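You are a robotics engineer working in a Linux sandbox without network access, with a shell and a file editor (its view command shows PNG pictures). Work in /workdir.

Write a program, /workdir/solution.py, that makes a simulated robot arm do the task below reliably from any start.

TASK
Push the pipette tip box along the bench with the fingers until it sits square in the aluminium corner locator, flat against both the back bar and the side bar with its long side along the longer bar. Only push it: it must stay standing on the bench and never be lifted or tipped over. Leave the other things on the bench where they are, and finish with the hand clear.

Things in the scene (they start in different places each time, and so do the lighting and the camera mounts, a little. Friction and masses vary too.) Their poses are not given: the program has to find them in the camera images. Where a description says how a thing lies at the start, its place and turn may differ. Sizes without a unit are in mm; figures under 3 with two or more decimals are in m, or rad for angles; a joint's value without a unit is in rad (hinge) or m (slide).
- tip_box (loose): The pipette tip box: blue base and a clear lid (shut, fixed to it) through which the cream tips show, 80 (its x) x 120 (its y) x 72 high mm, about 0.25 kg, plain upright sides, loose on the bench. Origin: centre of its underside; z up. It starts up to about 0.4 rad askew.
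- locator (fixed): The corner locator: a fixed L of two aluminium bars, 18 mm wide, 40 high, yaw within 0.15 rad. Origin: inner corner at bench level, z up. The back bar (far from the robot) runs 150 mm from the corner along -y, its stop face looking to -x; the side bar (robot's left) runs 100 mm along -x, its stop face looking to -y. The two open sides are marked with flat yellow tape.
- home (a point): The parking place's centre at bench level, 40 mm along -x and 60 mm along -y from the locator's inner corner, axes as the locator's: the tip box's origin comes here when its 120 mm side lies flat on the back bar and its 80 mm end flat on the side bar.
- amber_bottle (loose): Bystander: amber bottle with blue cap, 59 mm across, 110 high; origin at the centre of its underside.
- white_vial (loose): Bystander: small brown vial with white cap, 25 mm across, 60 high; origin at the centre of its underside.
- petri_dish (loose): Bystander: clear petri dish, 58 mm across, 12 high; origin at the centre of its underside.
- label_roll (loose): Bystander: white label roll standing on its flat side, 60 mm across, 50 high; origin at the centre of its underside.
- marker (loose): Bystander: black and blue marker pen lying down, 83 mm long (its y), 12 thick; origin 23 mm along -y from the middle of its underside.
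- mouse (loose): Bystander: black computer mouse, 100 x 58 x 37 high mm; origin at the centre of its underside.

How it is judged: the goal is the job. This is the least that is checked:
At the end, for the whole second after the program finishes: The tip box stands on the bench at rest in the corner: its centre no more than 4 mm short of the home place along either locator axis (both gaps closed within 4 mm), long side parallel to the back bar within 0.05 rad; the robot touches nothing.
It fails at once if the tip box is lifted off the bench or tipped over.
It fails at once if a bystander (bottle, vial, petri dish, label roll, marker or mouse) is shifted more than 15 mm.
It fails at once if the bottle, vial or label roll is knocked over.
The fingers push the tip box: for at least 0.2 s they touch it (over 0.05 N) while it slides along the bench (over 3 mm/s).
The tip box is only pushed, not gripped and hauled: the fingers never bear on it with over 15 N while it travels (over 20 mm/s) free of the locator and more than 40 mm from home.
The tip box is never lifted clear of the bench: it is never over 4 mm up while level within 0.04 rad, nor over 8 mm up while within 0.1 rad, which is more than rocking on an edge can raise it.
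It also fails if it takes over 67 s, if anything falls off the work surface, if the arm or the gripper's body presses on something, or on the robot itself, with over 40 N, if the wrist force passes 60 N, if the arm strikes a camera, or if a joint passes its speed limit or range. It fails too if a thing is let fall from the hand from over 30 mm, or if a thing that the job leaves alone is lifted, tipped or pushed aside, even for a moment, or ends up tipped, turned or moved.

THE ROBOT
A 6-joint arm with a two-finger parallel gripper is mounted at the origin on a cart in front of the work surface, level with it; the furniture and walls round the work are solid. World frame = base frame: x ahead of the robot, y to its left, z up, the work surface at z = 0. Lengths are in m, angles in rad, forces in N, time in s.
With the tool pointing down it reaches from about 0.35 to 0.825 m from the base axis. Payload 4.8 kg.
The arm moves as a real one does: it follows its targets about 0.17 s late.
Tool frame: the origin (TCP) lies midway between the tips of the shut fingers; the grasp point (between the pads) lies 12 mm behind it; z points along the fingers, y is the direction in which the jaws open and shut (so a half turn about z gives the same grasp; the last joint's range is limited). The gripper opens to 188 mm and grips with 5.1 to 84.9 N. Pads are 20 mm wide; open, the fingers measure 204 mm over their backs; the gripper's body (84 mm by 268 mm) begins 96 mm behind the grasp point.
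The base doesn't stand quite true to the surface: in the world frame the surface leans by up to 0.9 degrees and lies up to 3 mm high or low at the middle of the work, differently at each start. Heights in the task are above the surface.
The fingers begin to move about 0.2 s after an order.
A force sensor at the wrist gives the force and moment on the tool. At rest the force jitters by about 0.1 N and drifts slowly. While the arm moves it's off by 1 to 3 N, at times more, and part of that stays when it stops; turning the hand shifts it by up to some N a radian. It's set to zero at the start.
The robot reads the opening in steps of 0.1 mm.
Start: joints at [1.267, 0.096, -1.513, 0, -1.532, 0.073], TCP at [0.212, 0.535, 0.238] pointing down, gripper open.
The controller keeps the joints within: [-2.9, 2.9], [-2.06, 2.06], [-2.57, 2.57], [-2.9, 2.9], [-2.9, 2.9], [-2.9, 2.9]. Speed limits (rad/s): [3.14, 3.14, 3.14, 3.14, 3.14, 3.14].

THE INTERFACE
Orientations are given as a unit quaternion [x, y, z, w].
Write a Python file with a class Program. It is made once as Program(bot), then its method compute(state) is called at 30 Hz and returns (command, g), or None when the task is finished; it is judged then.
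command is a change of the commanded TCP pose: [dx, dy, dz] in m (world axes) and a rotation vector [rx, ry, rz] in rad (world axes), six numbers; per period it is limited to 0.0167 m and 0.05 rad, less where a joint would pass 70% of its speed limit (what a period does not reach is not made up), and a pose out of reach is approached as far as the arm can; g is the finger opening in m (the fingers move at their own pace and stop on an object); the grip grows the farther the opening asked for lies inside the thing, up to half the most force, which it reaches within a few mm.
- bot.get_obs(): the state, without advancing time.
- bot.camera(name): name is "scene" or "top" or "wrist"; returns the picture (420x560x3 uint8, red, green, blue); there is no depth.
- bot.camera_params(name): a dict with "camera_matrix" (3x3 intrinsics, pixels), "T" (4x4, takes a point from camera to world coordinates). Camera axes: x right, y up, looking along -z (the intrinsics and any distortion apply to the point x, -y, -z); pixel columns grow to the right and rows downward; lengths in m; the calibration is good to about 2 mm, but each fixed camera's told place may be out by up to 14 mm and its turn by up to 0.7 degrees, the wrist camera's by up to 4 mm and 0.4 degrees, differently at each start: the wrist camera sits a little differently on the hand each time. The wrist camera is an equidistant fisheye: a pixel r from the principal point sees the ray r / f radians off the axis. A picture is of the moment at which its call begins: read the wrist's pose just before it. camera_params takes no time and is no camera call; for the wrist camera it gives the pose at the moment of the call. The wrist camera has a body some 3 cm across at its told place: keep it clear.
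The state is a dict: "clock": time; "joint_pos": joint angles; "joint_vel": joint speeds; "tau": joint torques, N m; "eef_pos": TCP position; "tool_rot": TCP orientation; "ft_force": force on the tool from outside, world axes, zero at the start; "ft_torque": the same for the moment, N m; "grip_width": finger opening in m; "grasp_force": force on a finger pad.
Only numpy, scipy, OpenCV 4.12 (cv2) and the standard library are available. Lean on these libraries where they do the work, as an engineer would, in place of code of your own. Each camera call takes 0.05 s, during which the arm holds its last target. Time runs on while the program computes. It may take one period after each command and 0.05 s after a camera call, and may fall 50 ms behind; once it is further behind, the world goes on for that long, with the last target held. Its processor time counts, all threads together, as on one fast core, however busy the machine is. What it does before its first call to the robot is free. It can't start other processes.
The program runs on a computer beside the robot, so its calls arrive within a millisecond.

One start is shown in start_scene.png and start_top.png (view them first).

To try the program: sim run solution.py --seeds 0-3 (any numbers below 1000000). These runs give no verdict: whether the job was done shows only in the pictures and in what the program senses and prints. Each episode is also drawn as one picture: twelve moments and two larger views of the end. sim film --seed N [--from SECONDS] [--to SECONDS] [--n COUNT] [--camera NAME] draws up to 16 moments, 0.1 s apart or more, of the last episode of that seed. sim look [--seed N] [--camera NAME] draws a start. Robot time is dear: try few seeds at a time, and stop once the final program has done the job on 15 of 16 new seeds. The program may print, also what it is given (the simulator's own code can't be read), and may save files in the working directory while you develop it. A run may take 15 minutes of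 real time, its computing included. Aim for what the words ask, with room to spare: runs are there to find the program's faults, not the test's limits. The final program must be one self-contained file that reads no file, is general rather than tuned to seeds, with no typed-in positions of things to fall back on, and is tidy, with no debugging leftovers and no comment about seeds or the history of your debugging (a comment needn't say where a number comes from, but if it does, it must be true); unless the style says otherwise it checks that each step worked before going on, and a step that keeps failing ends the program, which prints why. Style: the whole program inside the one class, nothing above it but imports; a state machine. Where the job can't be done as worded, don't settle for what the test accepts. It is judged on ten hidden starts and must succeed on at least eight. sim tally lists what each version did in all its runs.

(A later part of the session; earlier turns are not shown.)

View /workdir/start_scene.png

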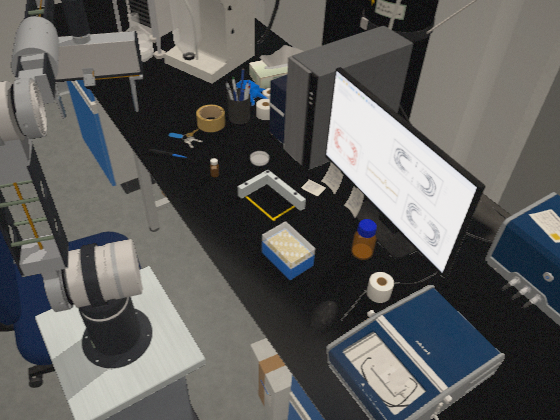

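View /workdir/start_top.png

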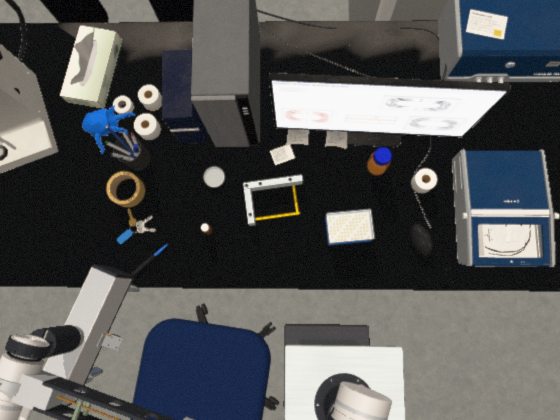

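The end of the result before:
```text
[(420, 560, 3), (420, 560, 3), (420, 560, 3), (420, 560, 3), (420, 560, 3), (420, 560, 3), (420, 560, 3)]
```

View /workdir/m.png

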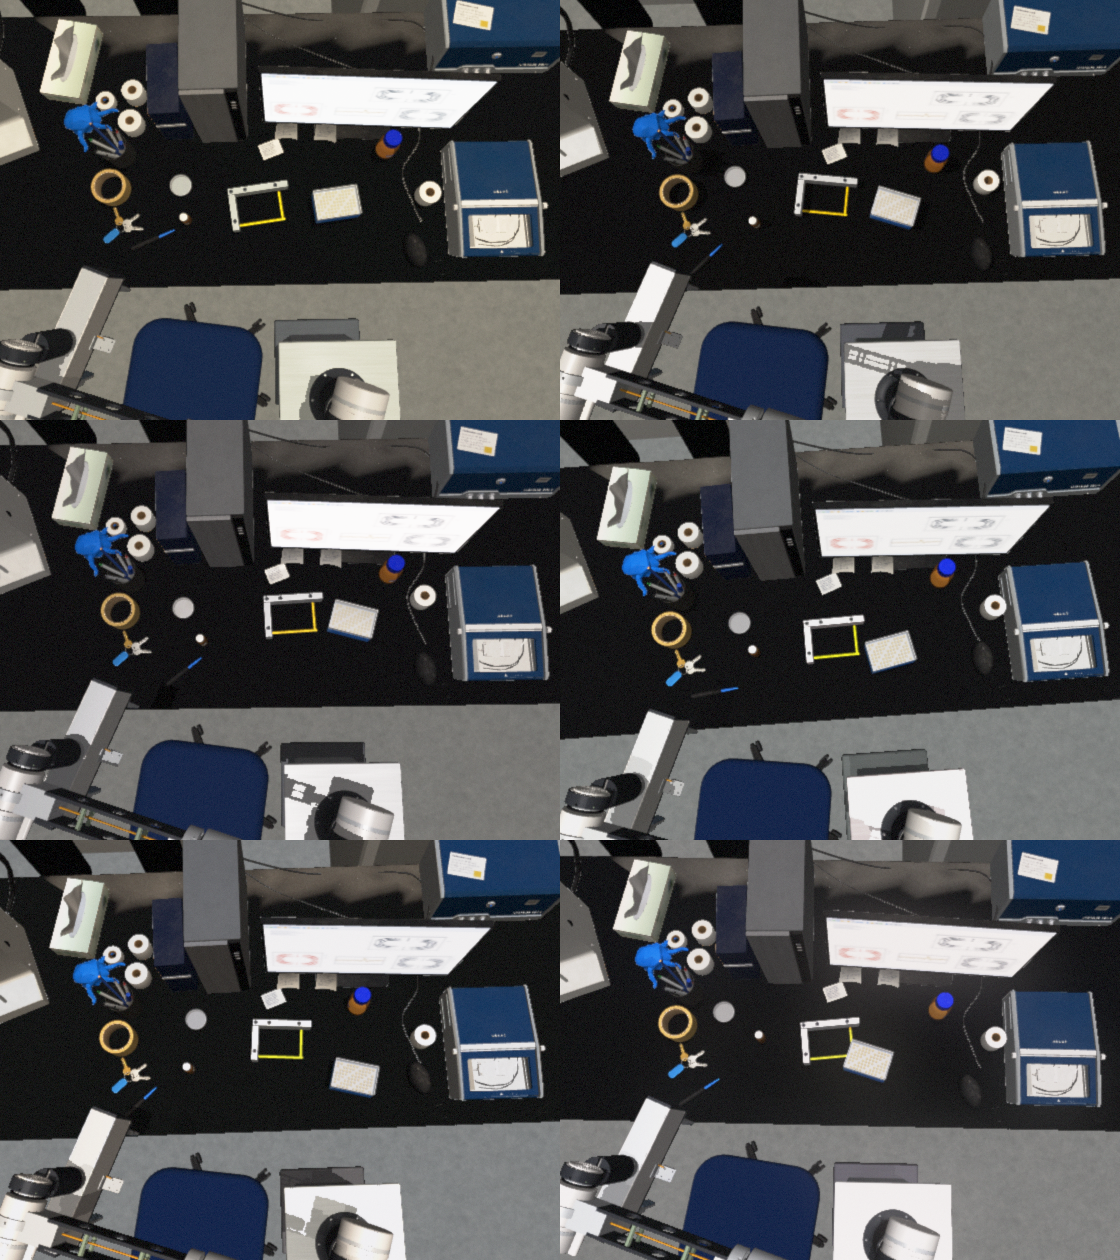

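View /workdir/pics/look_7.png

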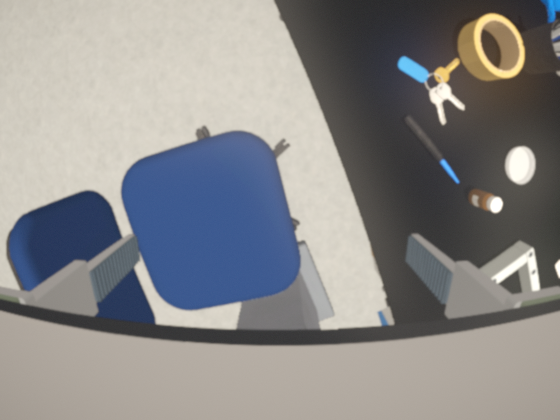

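```bash
cd /workdir; mkdir -p d; cat > grab.py <<'E'
import numpy as np, cv2, pickle, time, os
class Program:
    def __init__(s,bot):
        s.bot=bot
    def compute(s,st):
        d={'st':st}
        for c in ('top','scene','wrist'):
            d[c]=(s.bot.camera(c),s.bot.camera_params(c))
        n=len([f for f in os.listdir('d') if f.startswith('s')])
        pickle.dump(d,open(f'd/s{n}.pkl','wb'))
        np.set_printoptions(precision=4,suppress=True)
        if n==0:
            print(st)
            for c in ('top','scene','wrist'): print(c,d[c][1])
        return None
E
sim run grab.py --seeds 1-6; ls d
```

```text
seed 1: ran (1.45 s)
  peaks (forces smoothed over 0.04 s; joint_speed as a share of its limit): {'wrist_N': 0.18, 'joint_speed': 0.0}
seed 2: ran (1.45 s)
  peaks (forces smoothed over 0.04 s; joint_speed as a share of its limit): {'wrist_N': 0.04, 'joint_speed': 0.0}
seed 3: ran (1.45 s)
  peaks (forces smoothed over 0.04 s; joint_speed as a share of its limit): {'wrist_N': 0.14, 'joint_speed': 0.0}
  printed:
    {'clock': 0.0, 'joint_pos': array([ 1.2633,  0.0965, -1.5132,  0.0046, -1.5281,  0.0732]), 'joint_vel': array([-0.0028,  0.0007,  0.0014, -0.0003, -0.0007, -0.001 ]), 'tau': array([  0.3208, -35.0221,  25.7559,  -1.1726,  -0.0007,  -0.0023]), 'eef_pos': array([0.2123, 0.5358, 0.2381]), 'tool_rot': array([ 0.8282,  0.5605,  0.0001, -0.003 ]), 'ft_force': array([0., 0., 0.]), 'ft_torque': array([-0.0077,  0.0012,  0.0058]), 'grasp_force': 0.0, 'grip_width': 0.188136}
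    top {'camera_matrix': array([[473.9574,   0.    , 282.6398],
           [  0.    , 473.9574, 210.3075],
           [  0.    ,   0.    ,   1.    ]]), 'T': array([[-0.012 ,  0.9816, -0.1908,  0.2614],
           [-0.9999, -0.0127, -0.0026,  0.1426],
           [-0.005 ,  0.1908,  0.9816,  1.3429],
           [ 0.    ,  0.    ,  0.    ,  1.    ]])}
    scene {'camera_matrix': array([[538.0595,   0.    , 269.0286],
           [  0.    , 538.0595, 205.5141],
           [  0.    ,   0.    ,   1.    ]]), 'T': array([[ 0.8479,  0.348 , -0.3998, -0.1084],
           [-0.5291,  0.6019, -0.5982, -0.7694],
           [ 0.0325,  0.7188,  0.6945,  1.1185],
           [ 0.    ,  0.    ,  0.    ,  1.    ]])}
    wrist {'camera_matrix': array([[325.1923,   0.    , 282.5963],
           [  0.    , 325.1923, 206.6629],
           [  0.    ,   0.    ,   1.    ]]), 'T': array([[ 0.9283,  0.3596,  0.0943,  0.2478],
           [-0.3717,  0.9012,  0.223 ,  0.6072],
           [-0.0048, -0.2421,  0.9702,  0.4417],
           [ 0.    ,  0.    ,  0.    ,  1.    ]])}
seed 4: ran (1.45 s)
  peaks (forces smoothed over 0.04 s; joint_speed as a share of its limit): {'wrist_N': 2.15, 'joint_speed': 0.01}
seed 5: ran (1.45 s)
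  peaks (forces smoothed over 0.04 s; joint_speed as a share of its limit): {'wrist_N': 0.04, 'joint_speed': 0.0}
seed 6: ran (1.45 s)
  peaks (forces smoothed over 0.04 s; joint_speed as a share of its limit): {'wrist_N': 2.22, 'joint_speed': 0.01}
6 run
s0.pkl
s1.pkl
s2.pkl
s3.pkl
s4.pkl
s5.pkl
```

```bash
cd /workdir; cat > u.py <<'E'
import numpy as np, cv2, pickle
from scipy.spatial.transform import Rotation as R
np.set_printoptions(precision=4,suppress=True)
def proj(P,par,fish=False):
    T=par['T'];K=par['camera_matrix']
    q=(P-T[:3,3])@T[:3,:3]*[1,-1,-1]
    if fish:
        r=np.hypot(q[...,0],q[...,1]); s=np.arctan2(r,q[...,2])/np.maximum(r,1e-9)
    else: s=1/q[...,2]
    return np.stack([K[0,0]*q[...,0]*s+K[0,2],K[1,1]*q[...,1]*s+K[1,2]],-1)
def ortho(im,par,z,fish=False,x=(0.85,0.3),y=(0.4,-0.35),res=0.001):
    X,Y=np.meshgrid(np.arange(x[0],x[1],-res),np.arange(y[0],y[1],-res),indexing='ij')
    uv=proj(np.stack([X,Y,X*0+z],-1),par,fish).astype('f4')
    return cv2.remap(im,uv[...,0],uv[...,1],cv2.INTER_CUBIC)
E
python3 -c "
from u import *
o=[]
for i in range(6):
    d=pickle.load(open(f'd/s{i}.pkl','rb'))
    o.append(ortho(*d['top'],0.04)[...,::-1])
    st=d['st'];Rt=R.from_quat(st['tool_rot']).as_matrix();T=d['wrist'][1]['T']
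    print(Rt.T@(T[:3,3]-st['eef_pos']),(Rt.T@T[:3,:3]).ravel())
cv2.imwrite('m.png',np.vstack([np.hstack(o[0:2]),np.hstack(o[2:4]),np.hstack(o[4:6])]))
d=pickle.load(open(f'd/s0.pkl','rb'))
cv2.imwrite('m2.png',cv2.resize(d['scene'][0][...,::-1],None,fx=2.5,fy=2.5,interpolation=cv2.INTER_CUBIC))
print(Rt)
"
```

View /workdir/m.png

View /workdir/m2.png

```text
[ 0.0802  0.0054 -0.2033] [-0.      0.9694  0.2454  1.      0.     -0.0001 -0.0001  0.2454 -0.9694]
[ 0.0802  0.0054 -0.2033] [ 0.      0.9694  0.2454  1.     -0.     -0.     -0.      0.2454 -0.9694]
[ 0.0802  0.0053 -0.2031] [ 0.0001  0.9693  0.2458  1.     -0.0001 -0.      0.      0.2458 -0.9693]
[ 0.0802  0.0054 -0.2033] [-0.      0.9694  0.2454  1.      0.     -0.0001 -0.0001  0.2454 -0.9694]
[ 0.0802  0.0054 -0.2033] [-0.      0.9694  0.2454  1.      0.     -0.     -0.      0.2454 -0.9694]
[ 0.0803  0.0054 -0.2031] [ 0.      0.9694  0.2456  1.     -0.     -0.     -0.      0.2456 -0.9694]
[[ 0.3653  0.9309 -0.0063]
 [ 0.9309 -0.3653 -0.0055]
 [-0.0074 -0.0039 -1.    ]]
```

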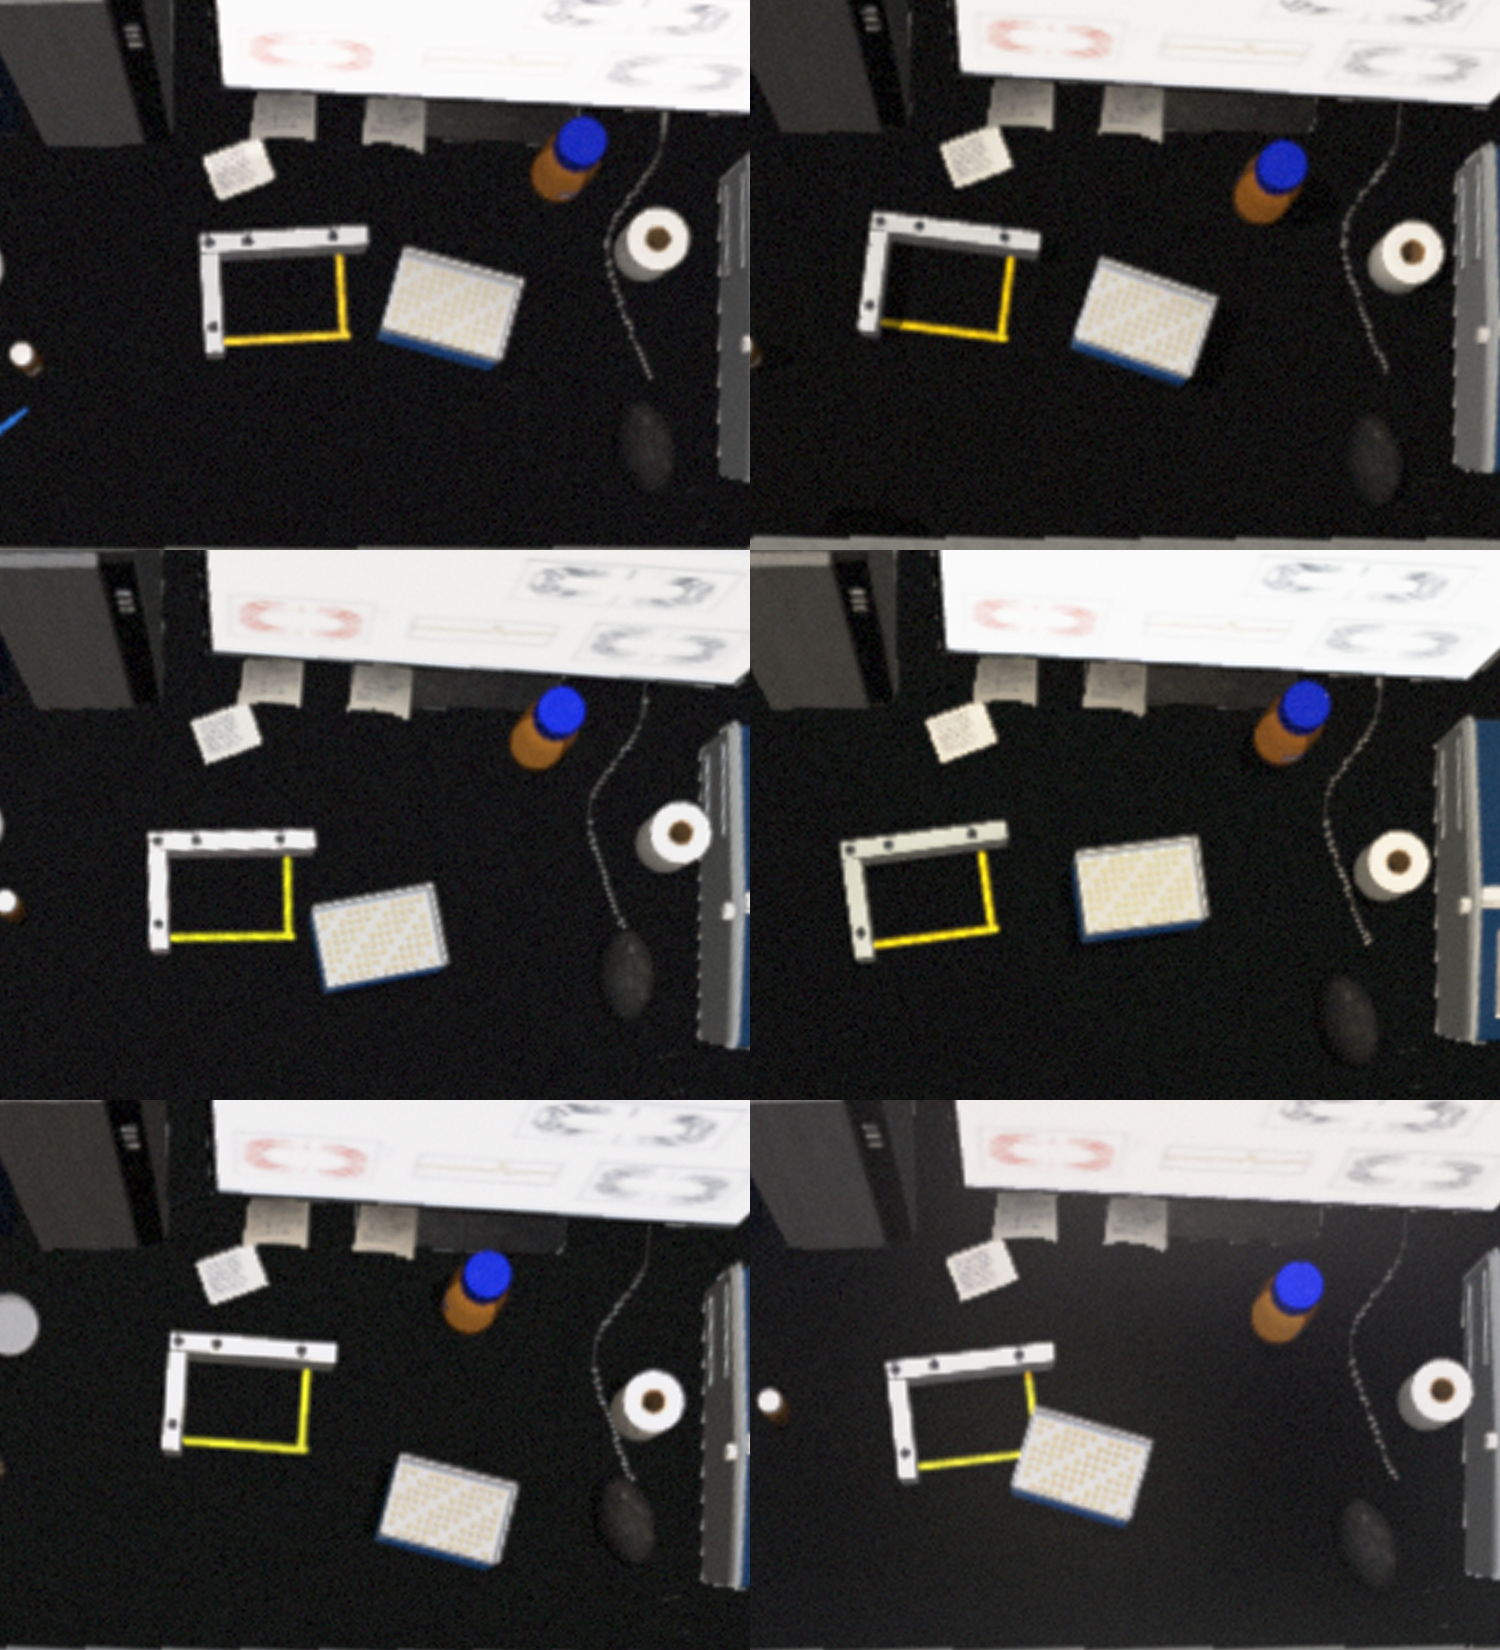

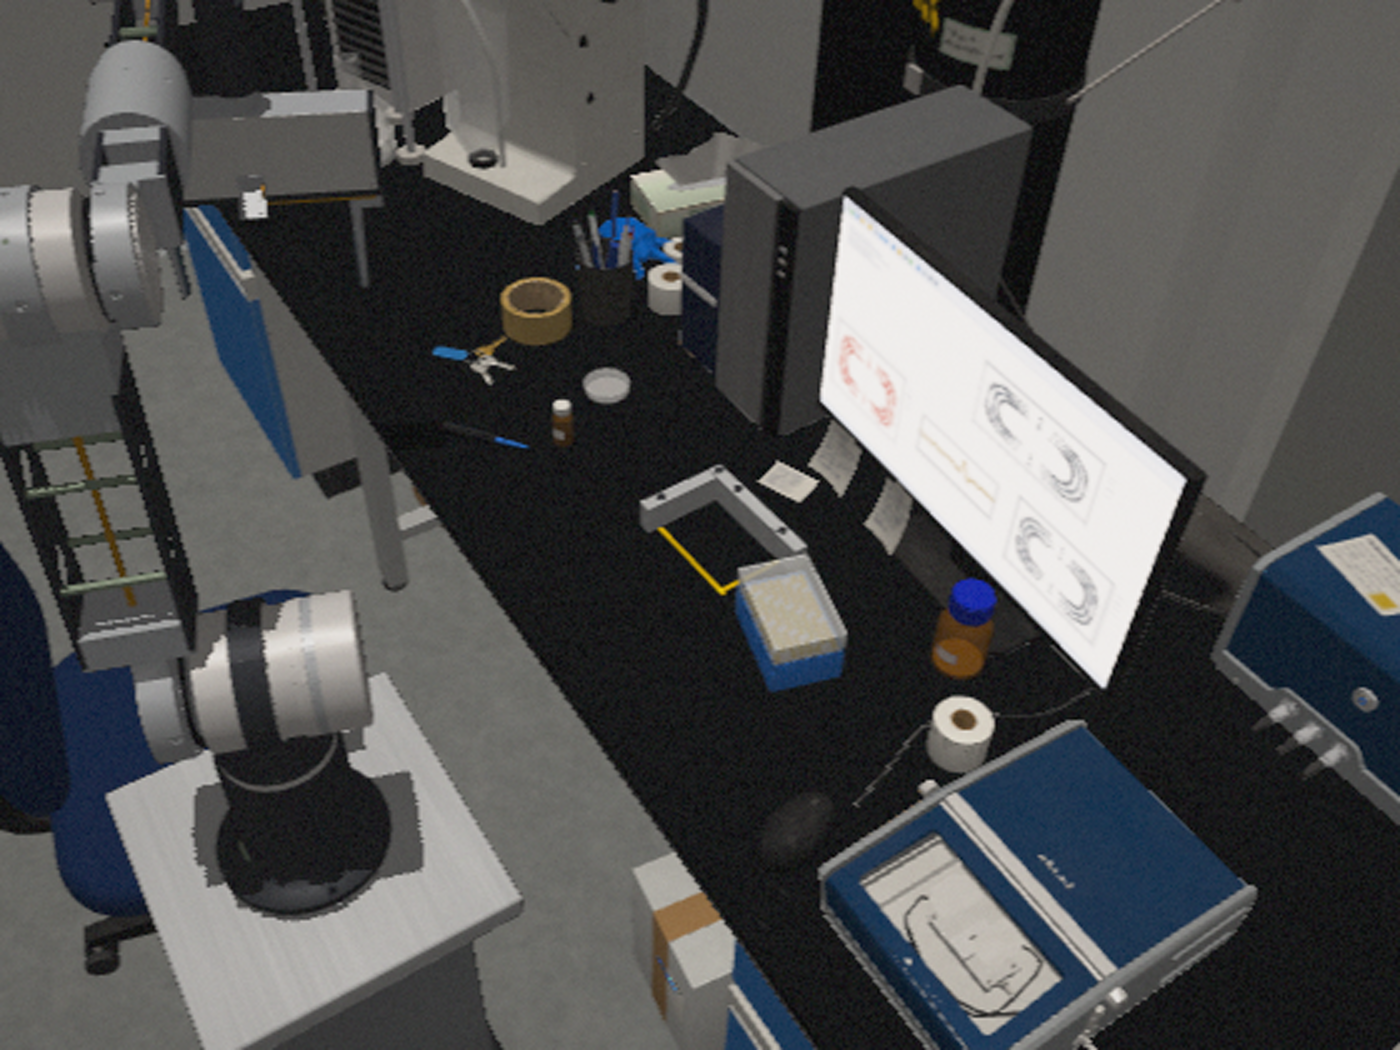

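```bash
cd /workdir; cat > grab2.py <<'E'
import numpy as np, cv2, pickle, time, os
from scipy.spatial.transform import Rotation as R
class Program:
    def __init__(s,bot):
        s.bot=bot; s.g=s.run(); s.rec=[]; s.log=[]
    def go(s,p,yaw,g):
        Rg=R.from_euler('z',yaw)*R.from_euler('x',np.pi)
        dp=np.array(p)-s.p; dr=(Rg*s.R.inv()).as_rotvec()
        n=int(30*max(np.linalg.norm(dp)/0.2,np.linalg.norm(dr)/0.8,0.4))
        u=np.diff((1-np.cos(np.linspace(0,np.pi,n+1)))/2)
        for k in u: yield np.r_[dp*k,dr*k],g
        for k in range(15): yield np.zeros(6),g
        s.p=np.array(p); s.R=Rg
        print(s.st['clock'],s.st['eef_pos']-s.p,(R.from_quat(s.st['tool_rot'])*Rg.inv()).as_rotvec(),s.st['joint_pos'],s.st['ft_force'],s.st['grip_width'])
    def snap(s):
        d={'st':s.bot.get_obs()}
        for c in ('wrist','top','scene'):
            p=s.bot.camera_params(c); d[c]=(s.bot.camera(c),p)
        s.rec.append(d)
    def run(s):
        np.set_printoptions(precision=4,suppress=True,linewidth=200)
        s.p=s.st['eef_pos'].copy(); s.R=R.from_quat(s.st['tool_rot'])
        s.snap()
        yield from s.go([0.5,0.1,0.18],np.pi/2,0.188); s.snap()
        yield from s.go([0.5,0.0,0.11],np.pi/2,0.05); s.snap()
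        yield from s.go([0.45,0.15,0.13],0,0.05); s.snap()
        yield from s.go([0.38,0.2,0.03],0,0.0); s.snap()
        pickle.dump(s.rec,open(f'd/w{int(abs(s.rec[0]["top"][1]["T"][0,3])*1e4)}.pkl','wb'))
    def compute(s,st):
        s.st=st
        return next(s.g,None)
E
sim run grab2.py --seeds 1-2; ls d pics
```

```text
seed 1: ran (9.85 s)
  peaks (forces smoothed over 0.04 s; joint_speed as a share of its limit): {'wrist_N': 4.6, 'joint_speed': 0.49}
  printed:
    3.2833 [ 0.0031 -0.0026  0.0004] [-0.0027 -0.0043 -0.0029] [ 0.2758 -0.0554 -1.7763 -0.0038 -1.4173 -1.2916] [0.2947 0.4457 0.0323] 0.18803199999999998
    4.5333 [ 0.0036 -0.0022  0.0008] [-0.0025 -0.0055 -0.0039] [ 0.0811 -0.0402 -1.8943 -0.0031 -1.2823 -1.485 ] [ 0.2161  0.3558 -0.2012] 0.050024
    7.1167 [ 0.0024 -0.0016 -0.0008] [-0.0049  0.0039 -0.0014] [ 0.4074 -0.1161 -1.9303 -0.0031 -1.3329  0.4096] [-0.4854  0.32    0.1957] 0.050024
    8.4 [ 0.0037 -0.0021  0.001 ] [-0.0041  0.0015 -0.003 ] [ 0.5757 -0.1452 -2.1509 -0.0029 -1.1394  0.5799] [-0.2272  0.0562  0.2844] 0.000416
seed 2: ran (9.85 s)
  peaks (forces smoothed over 0.04 s; joint_speed as a share of its limit): {'wrist_N': 4.76, 'joint_speed': 0.49}
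  printed:
    3.2833 [ 0.0009 -0.0018  0.0004] [-0.0031 -0.0048  0.0011] [ 0.2788 -0.061  -1.7818 -0.0044 -1.4171 -1.2924] [ 0.1524 -0.2676 -0.1719] 0.18803199999999998
    4.5333 [ 0.0011 -0.002   0.0009] [-0.0039 -0.0052 -0.    ] [ 0.0829 -0.0465 -1.9004 -0.0045 -1.2828 -1.4866] [0.2833 0.1894 0.4289] 0.050024
    7.1167 [ 0.0004 -0.0009 -0.0006] [-0.0052  0.0038  0.0029] [ 0.4107 -0.1207 -1.9343 -0.0033 -1.3336  0.4086] [ 0.0785 -0.3864  0.1623] 0.050024
    8.4 [ 0.0015 -0.0011  0.001 ] [-0.003   0.0021  0.0004] [ 0.5795 -0.1496 -2.1546 -0.0016 -1.14    0.5797] [-0.0306 -0.2067  0.0422] 0.000416
seed 1 drawn, picture: /workdir/pics/film_8_1.png
seed 2 drawn, picture: /workdir/pics/film_8_2.png
2 run
d:
s0.pkl
s1.pkl
s2.pkl
s3.pkl
s4.pkl
s5.pkl
w2635.pkl
w2902.pkl

pics:
film_8_1.png
film_8_2.png
look_1.png
look_2.png
look_3.png
look_4.png
look_5.png
look_6.png
look_7.png
```

```bash
cd /workdir; python3 -c "
from u import *
o=[]
for f in ('w2635','w2902'):
    r=pickle.load(open(f'd/{f}.pkl','rb'))
    o.append(np.vstack([cv2.resize(d['wrist'][0][...,::-1],None,fx=1.5,fy=1.5,interpolation=cv2.INTER_CUBIC) for d in r[1:4]]))
cv2.imwrite('m.png',np.hstack(o))
up=lambda a,k:cv2.resize(a[...,::-1],None,fx=k,fy=k,interpolation=cv2.INTER_CUBIC)
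cv2.imwrite('m2.png',np.vstack([np.hstack([up(r[4]['scene'][0][60:270,100:380],3),up(r[2]['scene'][0][60:270,150:430],3)]),np.hstack([up(r[4]['wrist'][0],1.5),up(r[2]['top'][0],1.5)])]))
"
```

View /workdir/m.png

View /workdir/m2.png

View /workdir/pics/film_8_1.png

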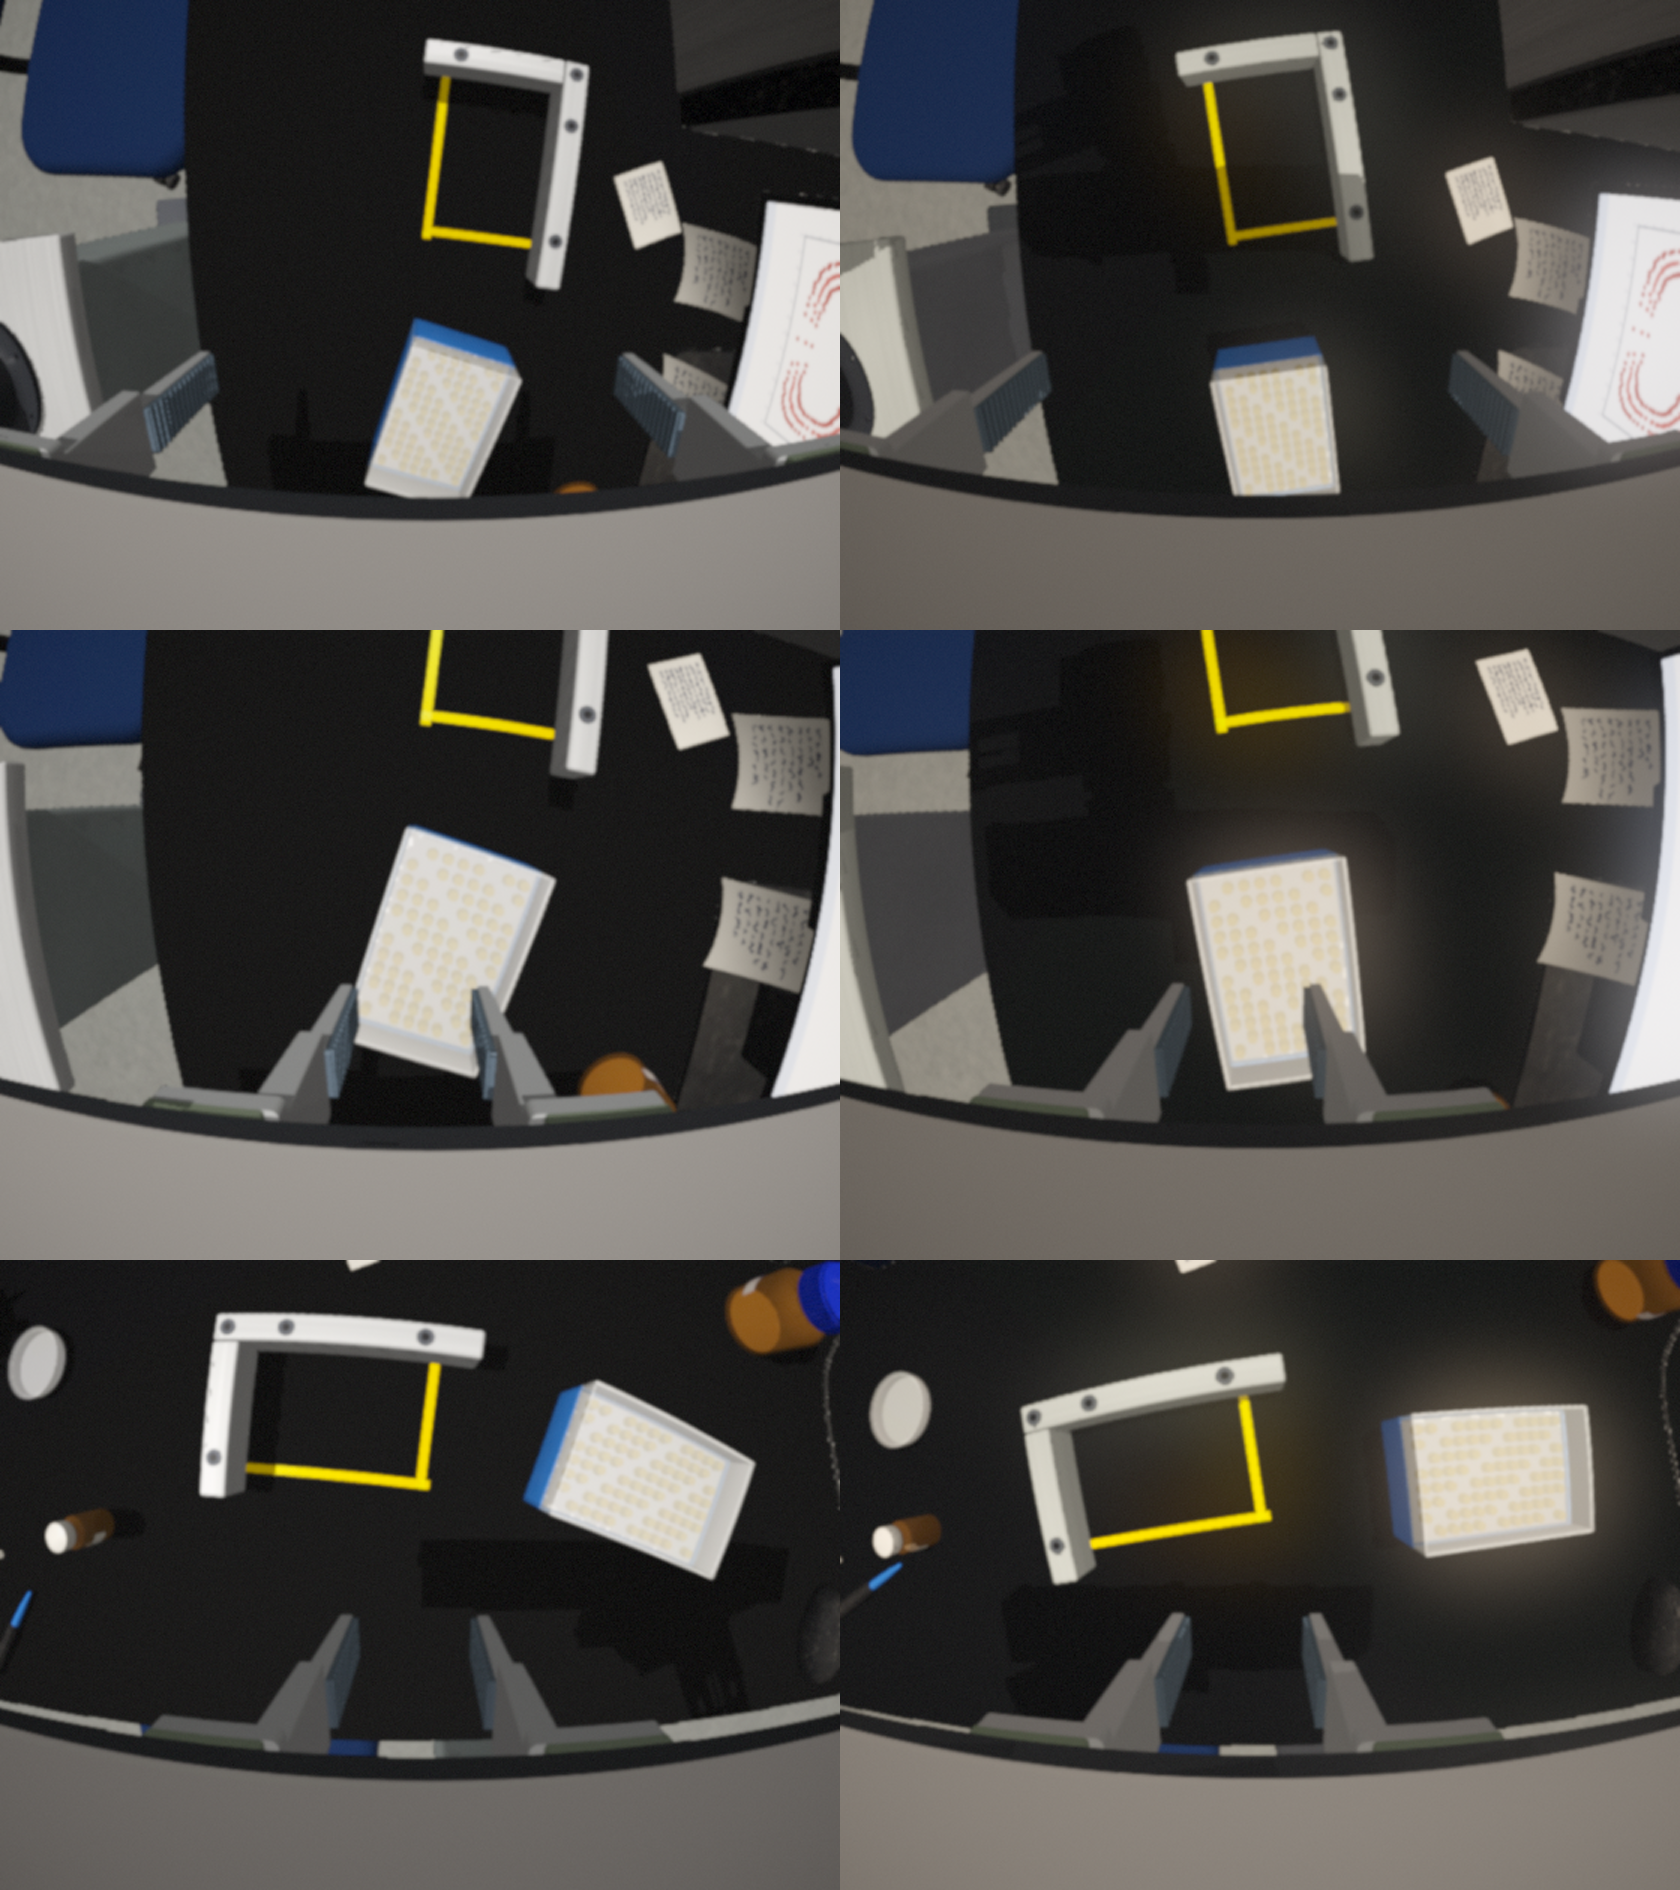

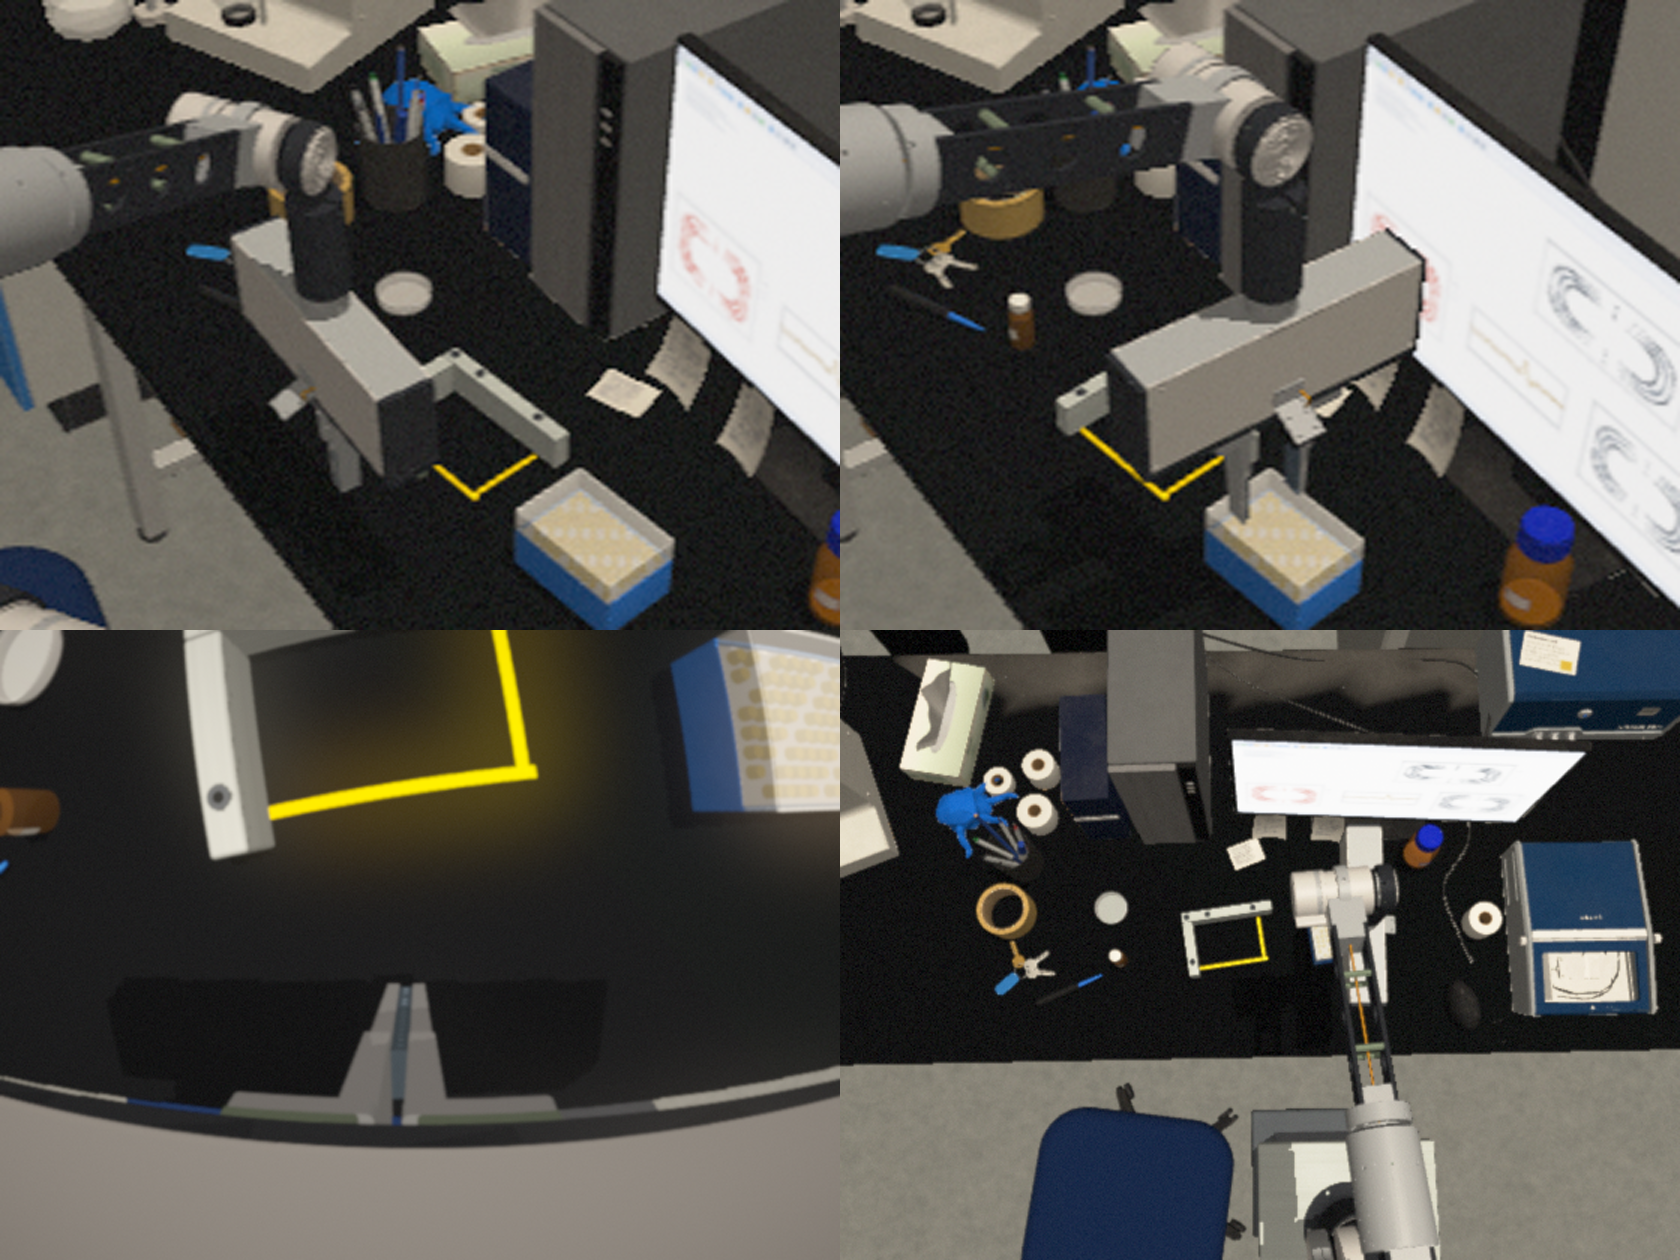

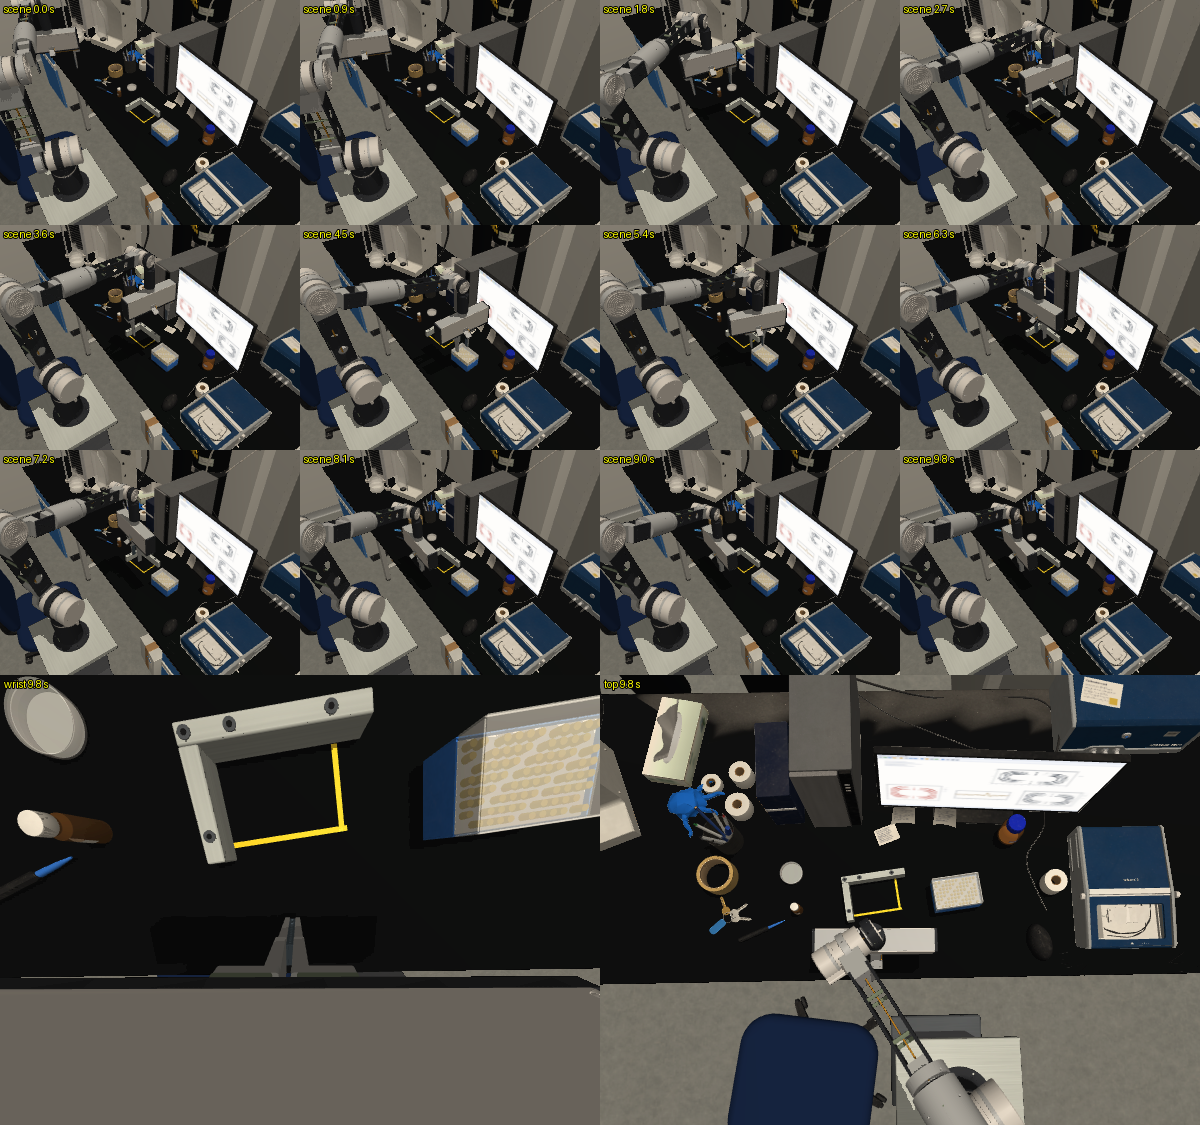

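```bash
cd /workdir; python3 -c "
from u import *
r=pickle.load(open(f'd/w2635.pkl','rb'))
up=lambda a,k:cv2.resize(cv2.convertScaleAbs(a[...,::-1],alpha=1.6),None,fx=k,fy=k,interpolation=cv2.INTER_CUBIC)
cv2.imwrite('m.png',np.vstack([up(r[1]['wrist'][0][220:340,0:200],6),up(r[3]['wrist'][0][220:340,80:280],6)]))
cv2.imwrite('m2.png',np.hstack([up(r[0]['top'][0][:210,160:560],4)]))
cv2.imwrite('m3.png',np.hstack([up(r[0]['scene'][0][:315,240:540],4)]))
"
```

View /workdir/m.png

View /workdir/m2.png

View /workdir/m3.png

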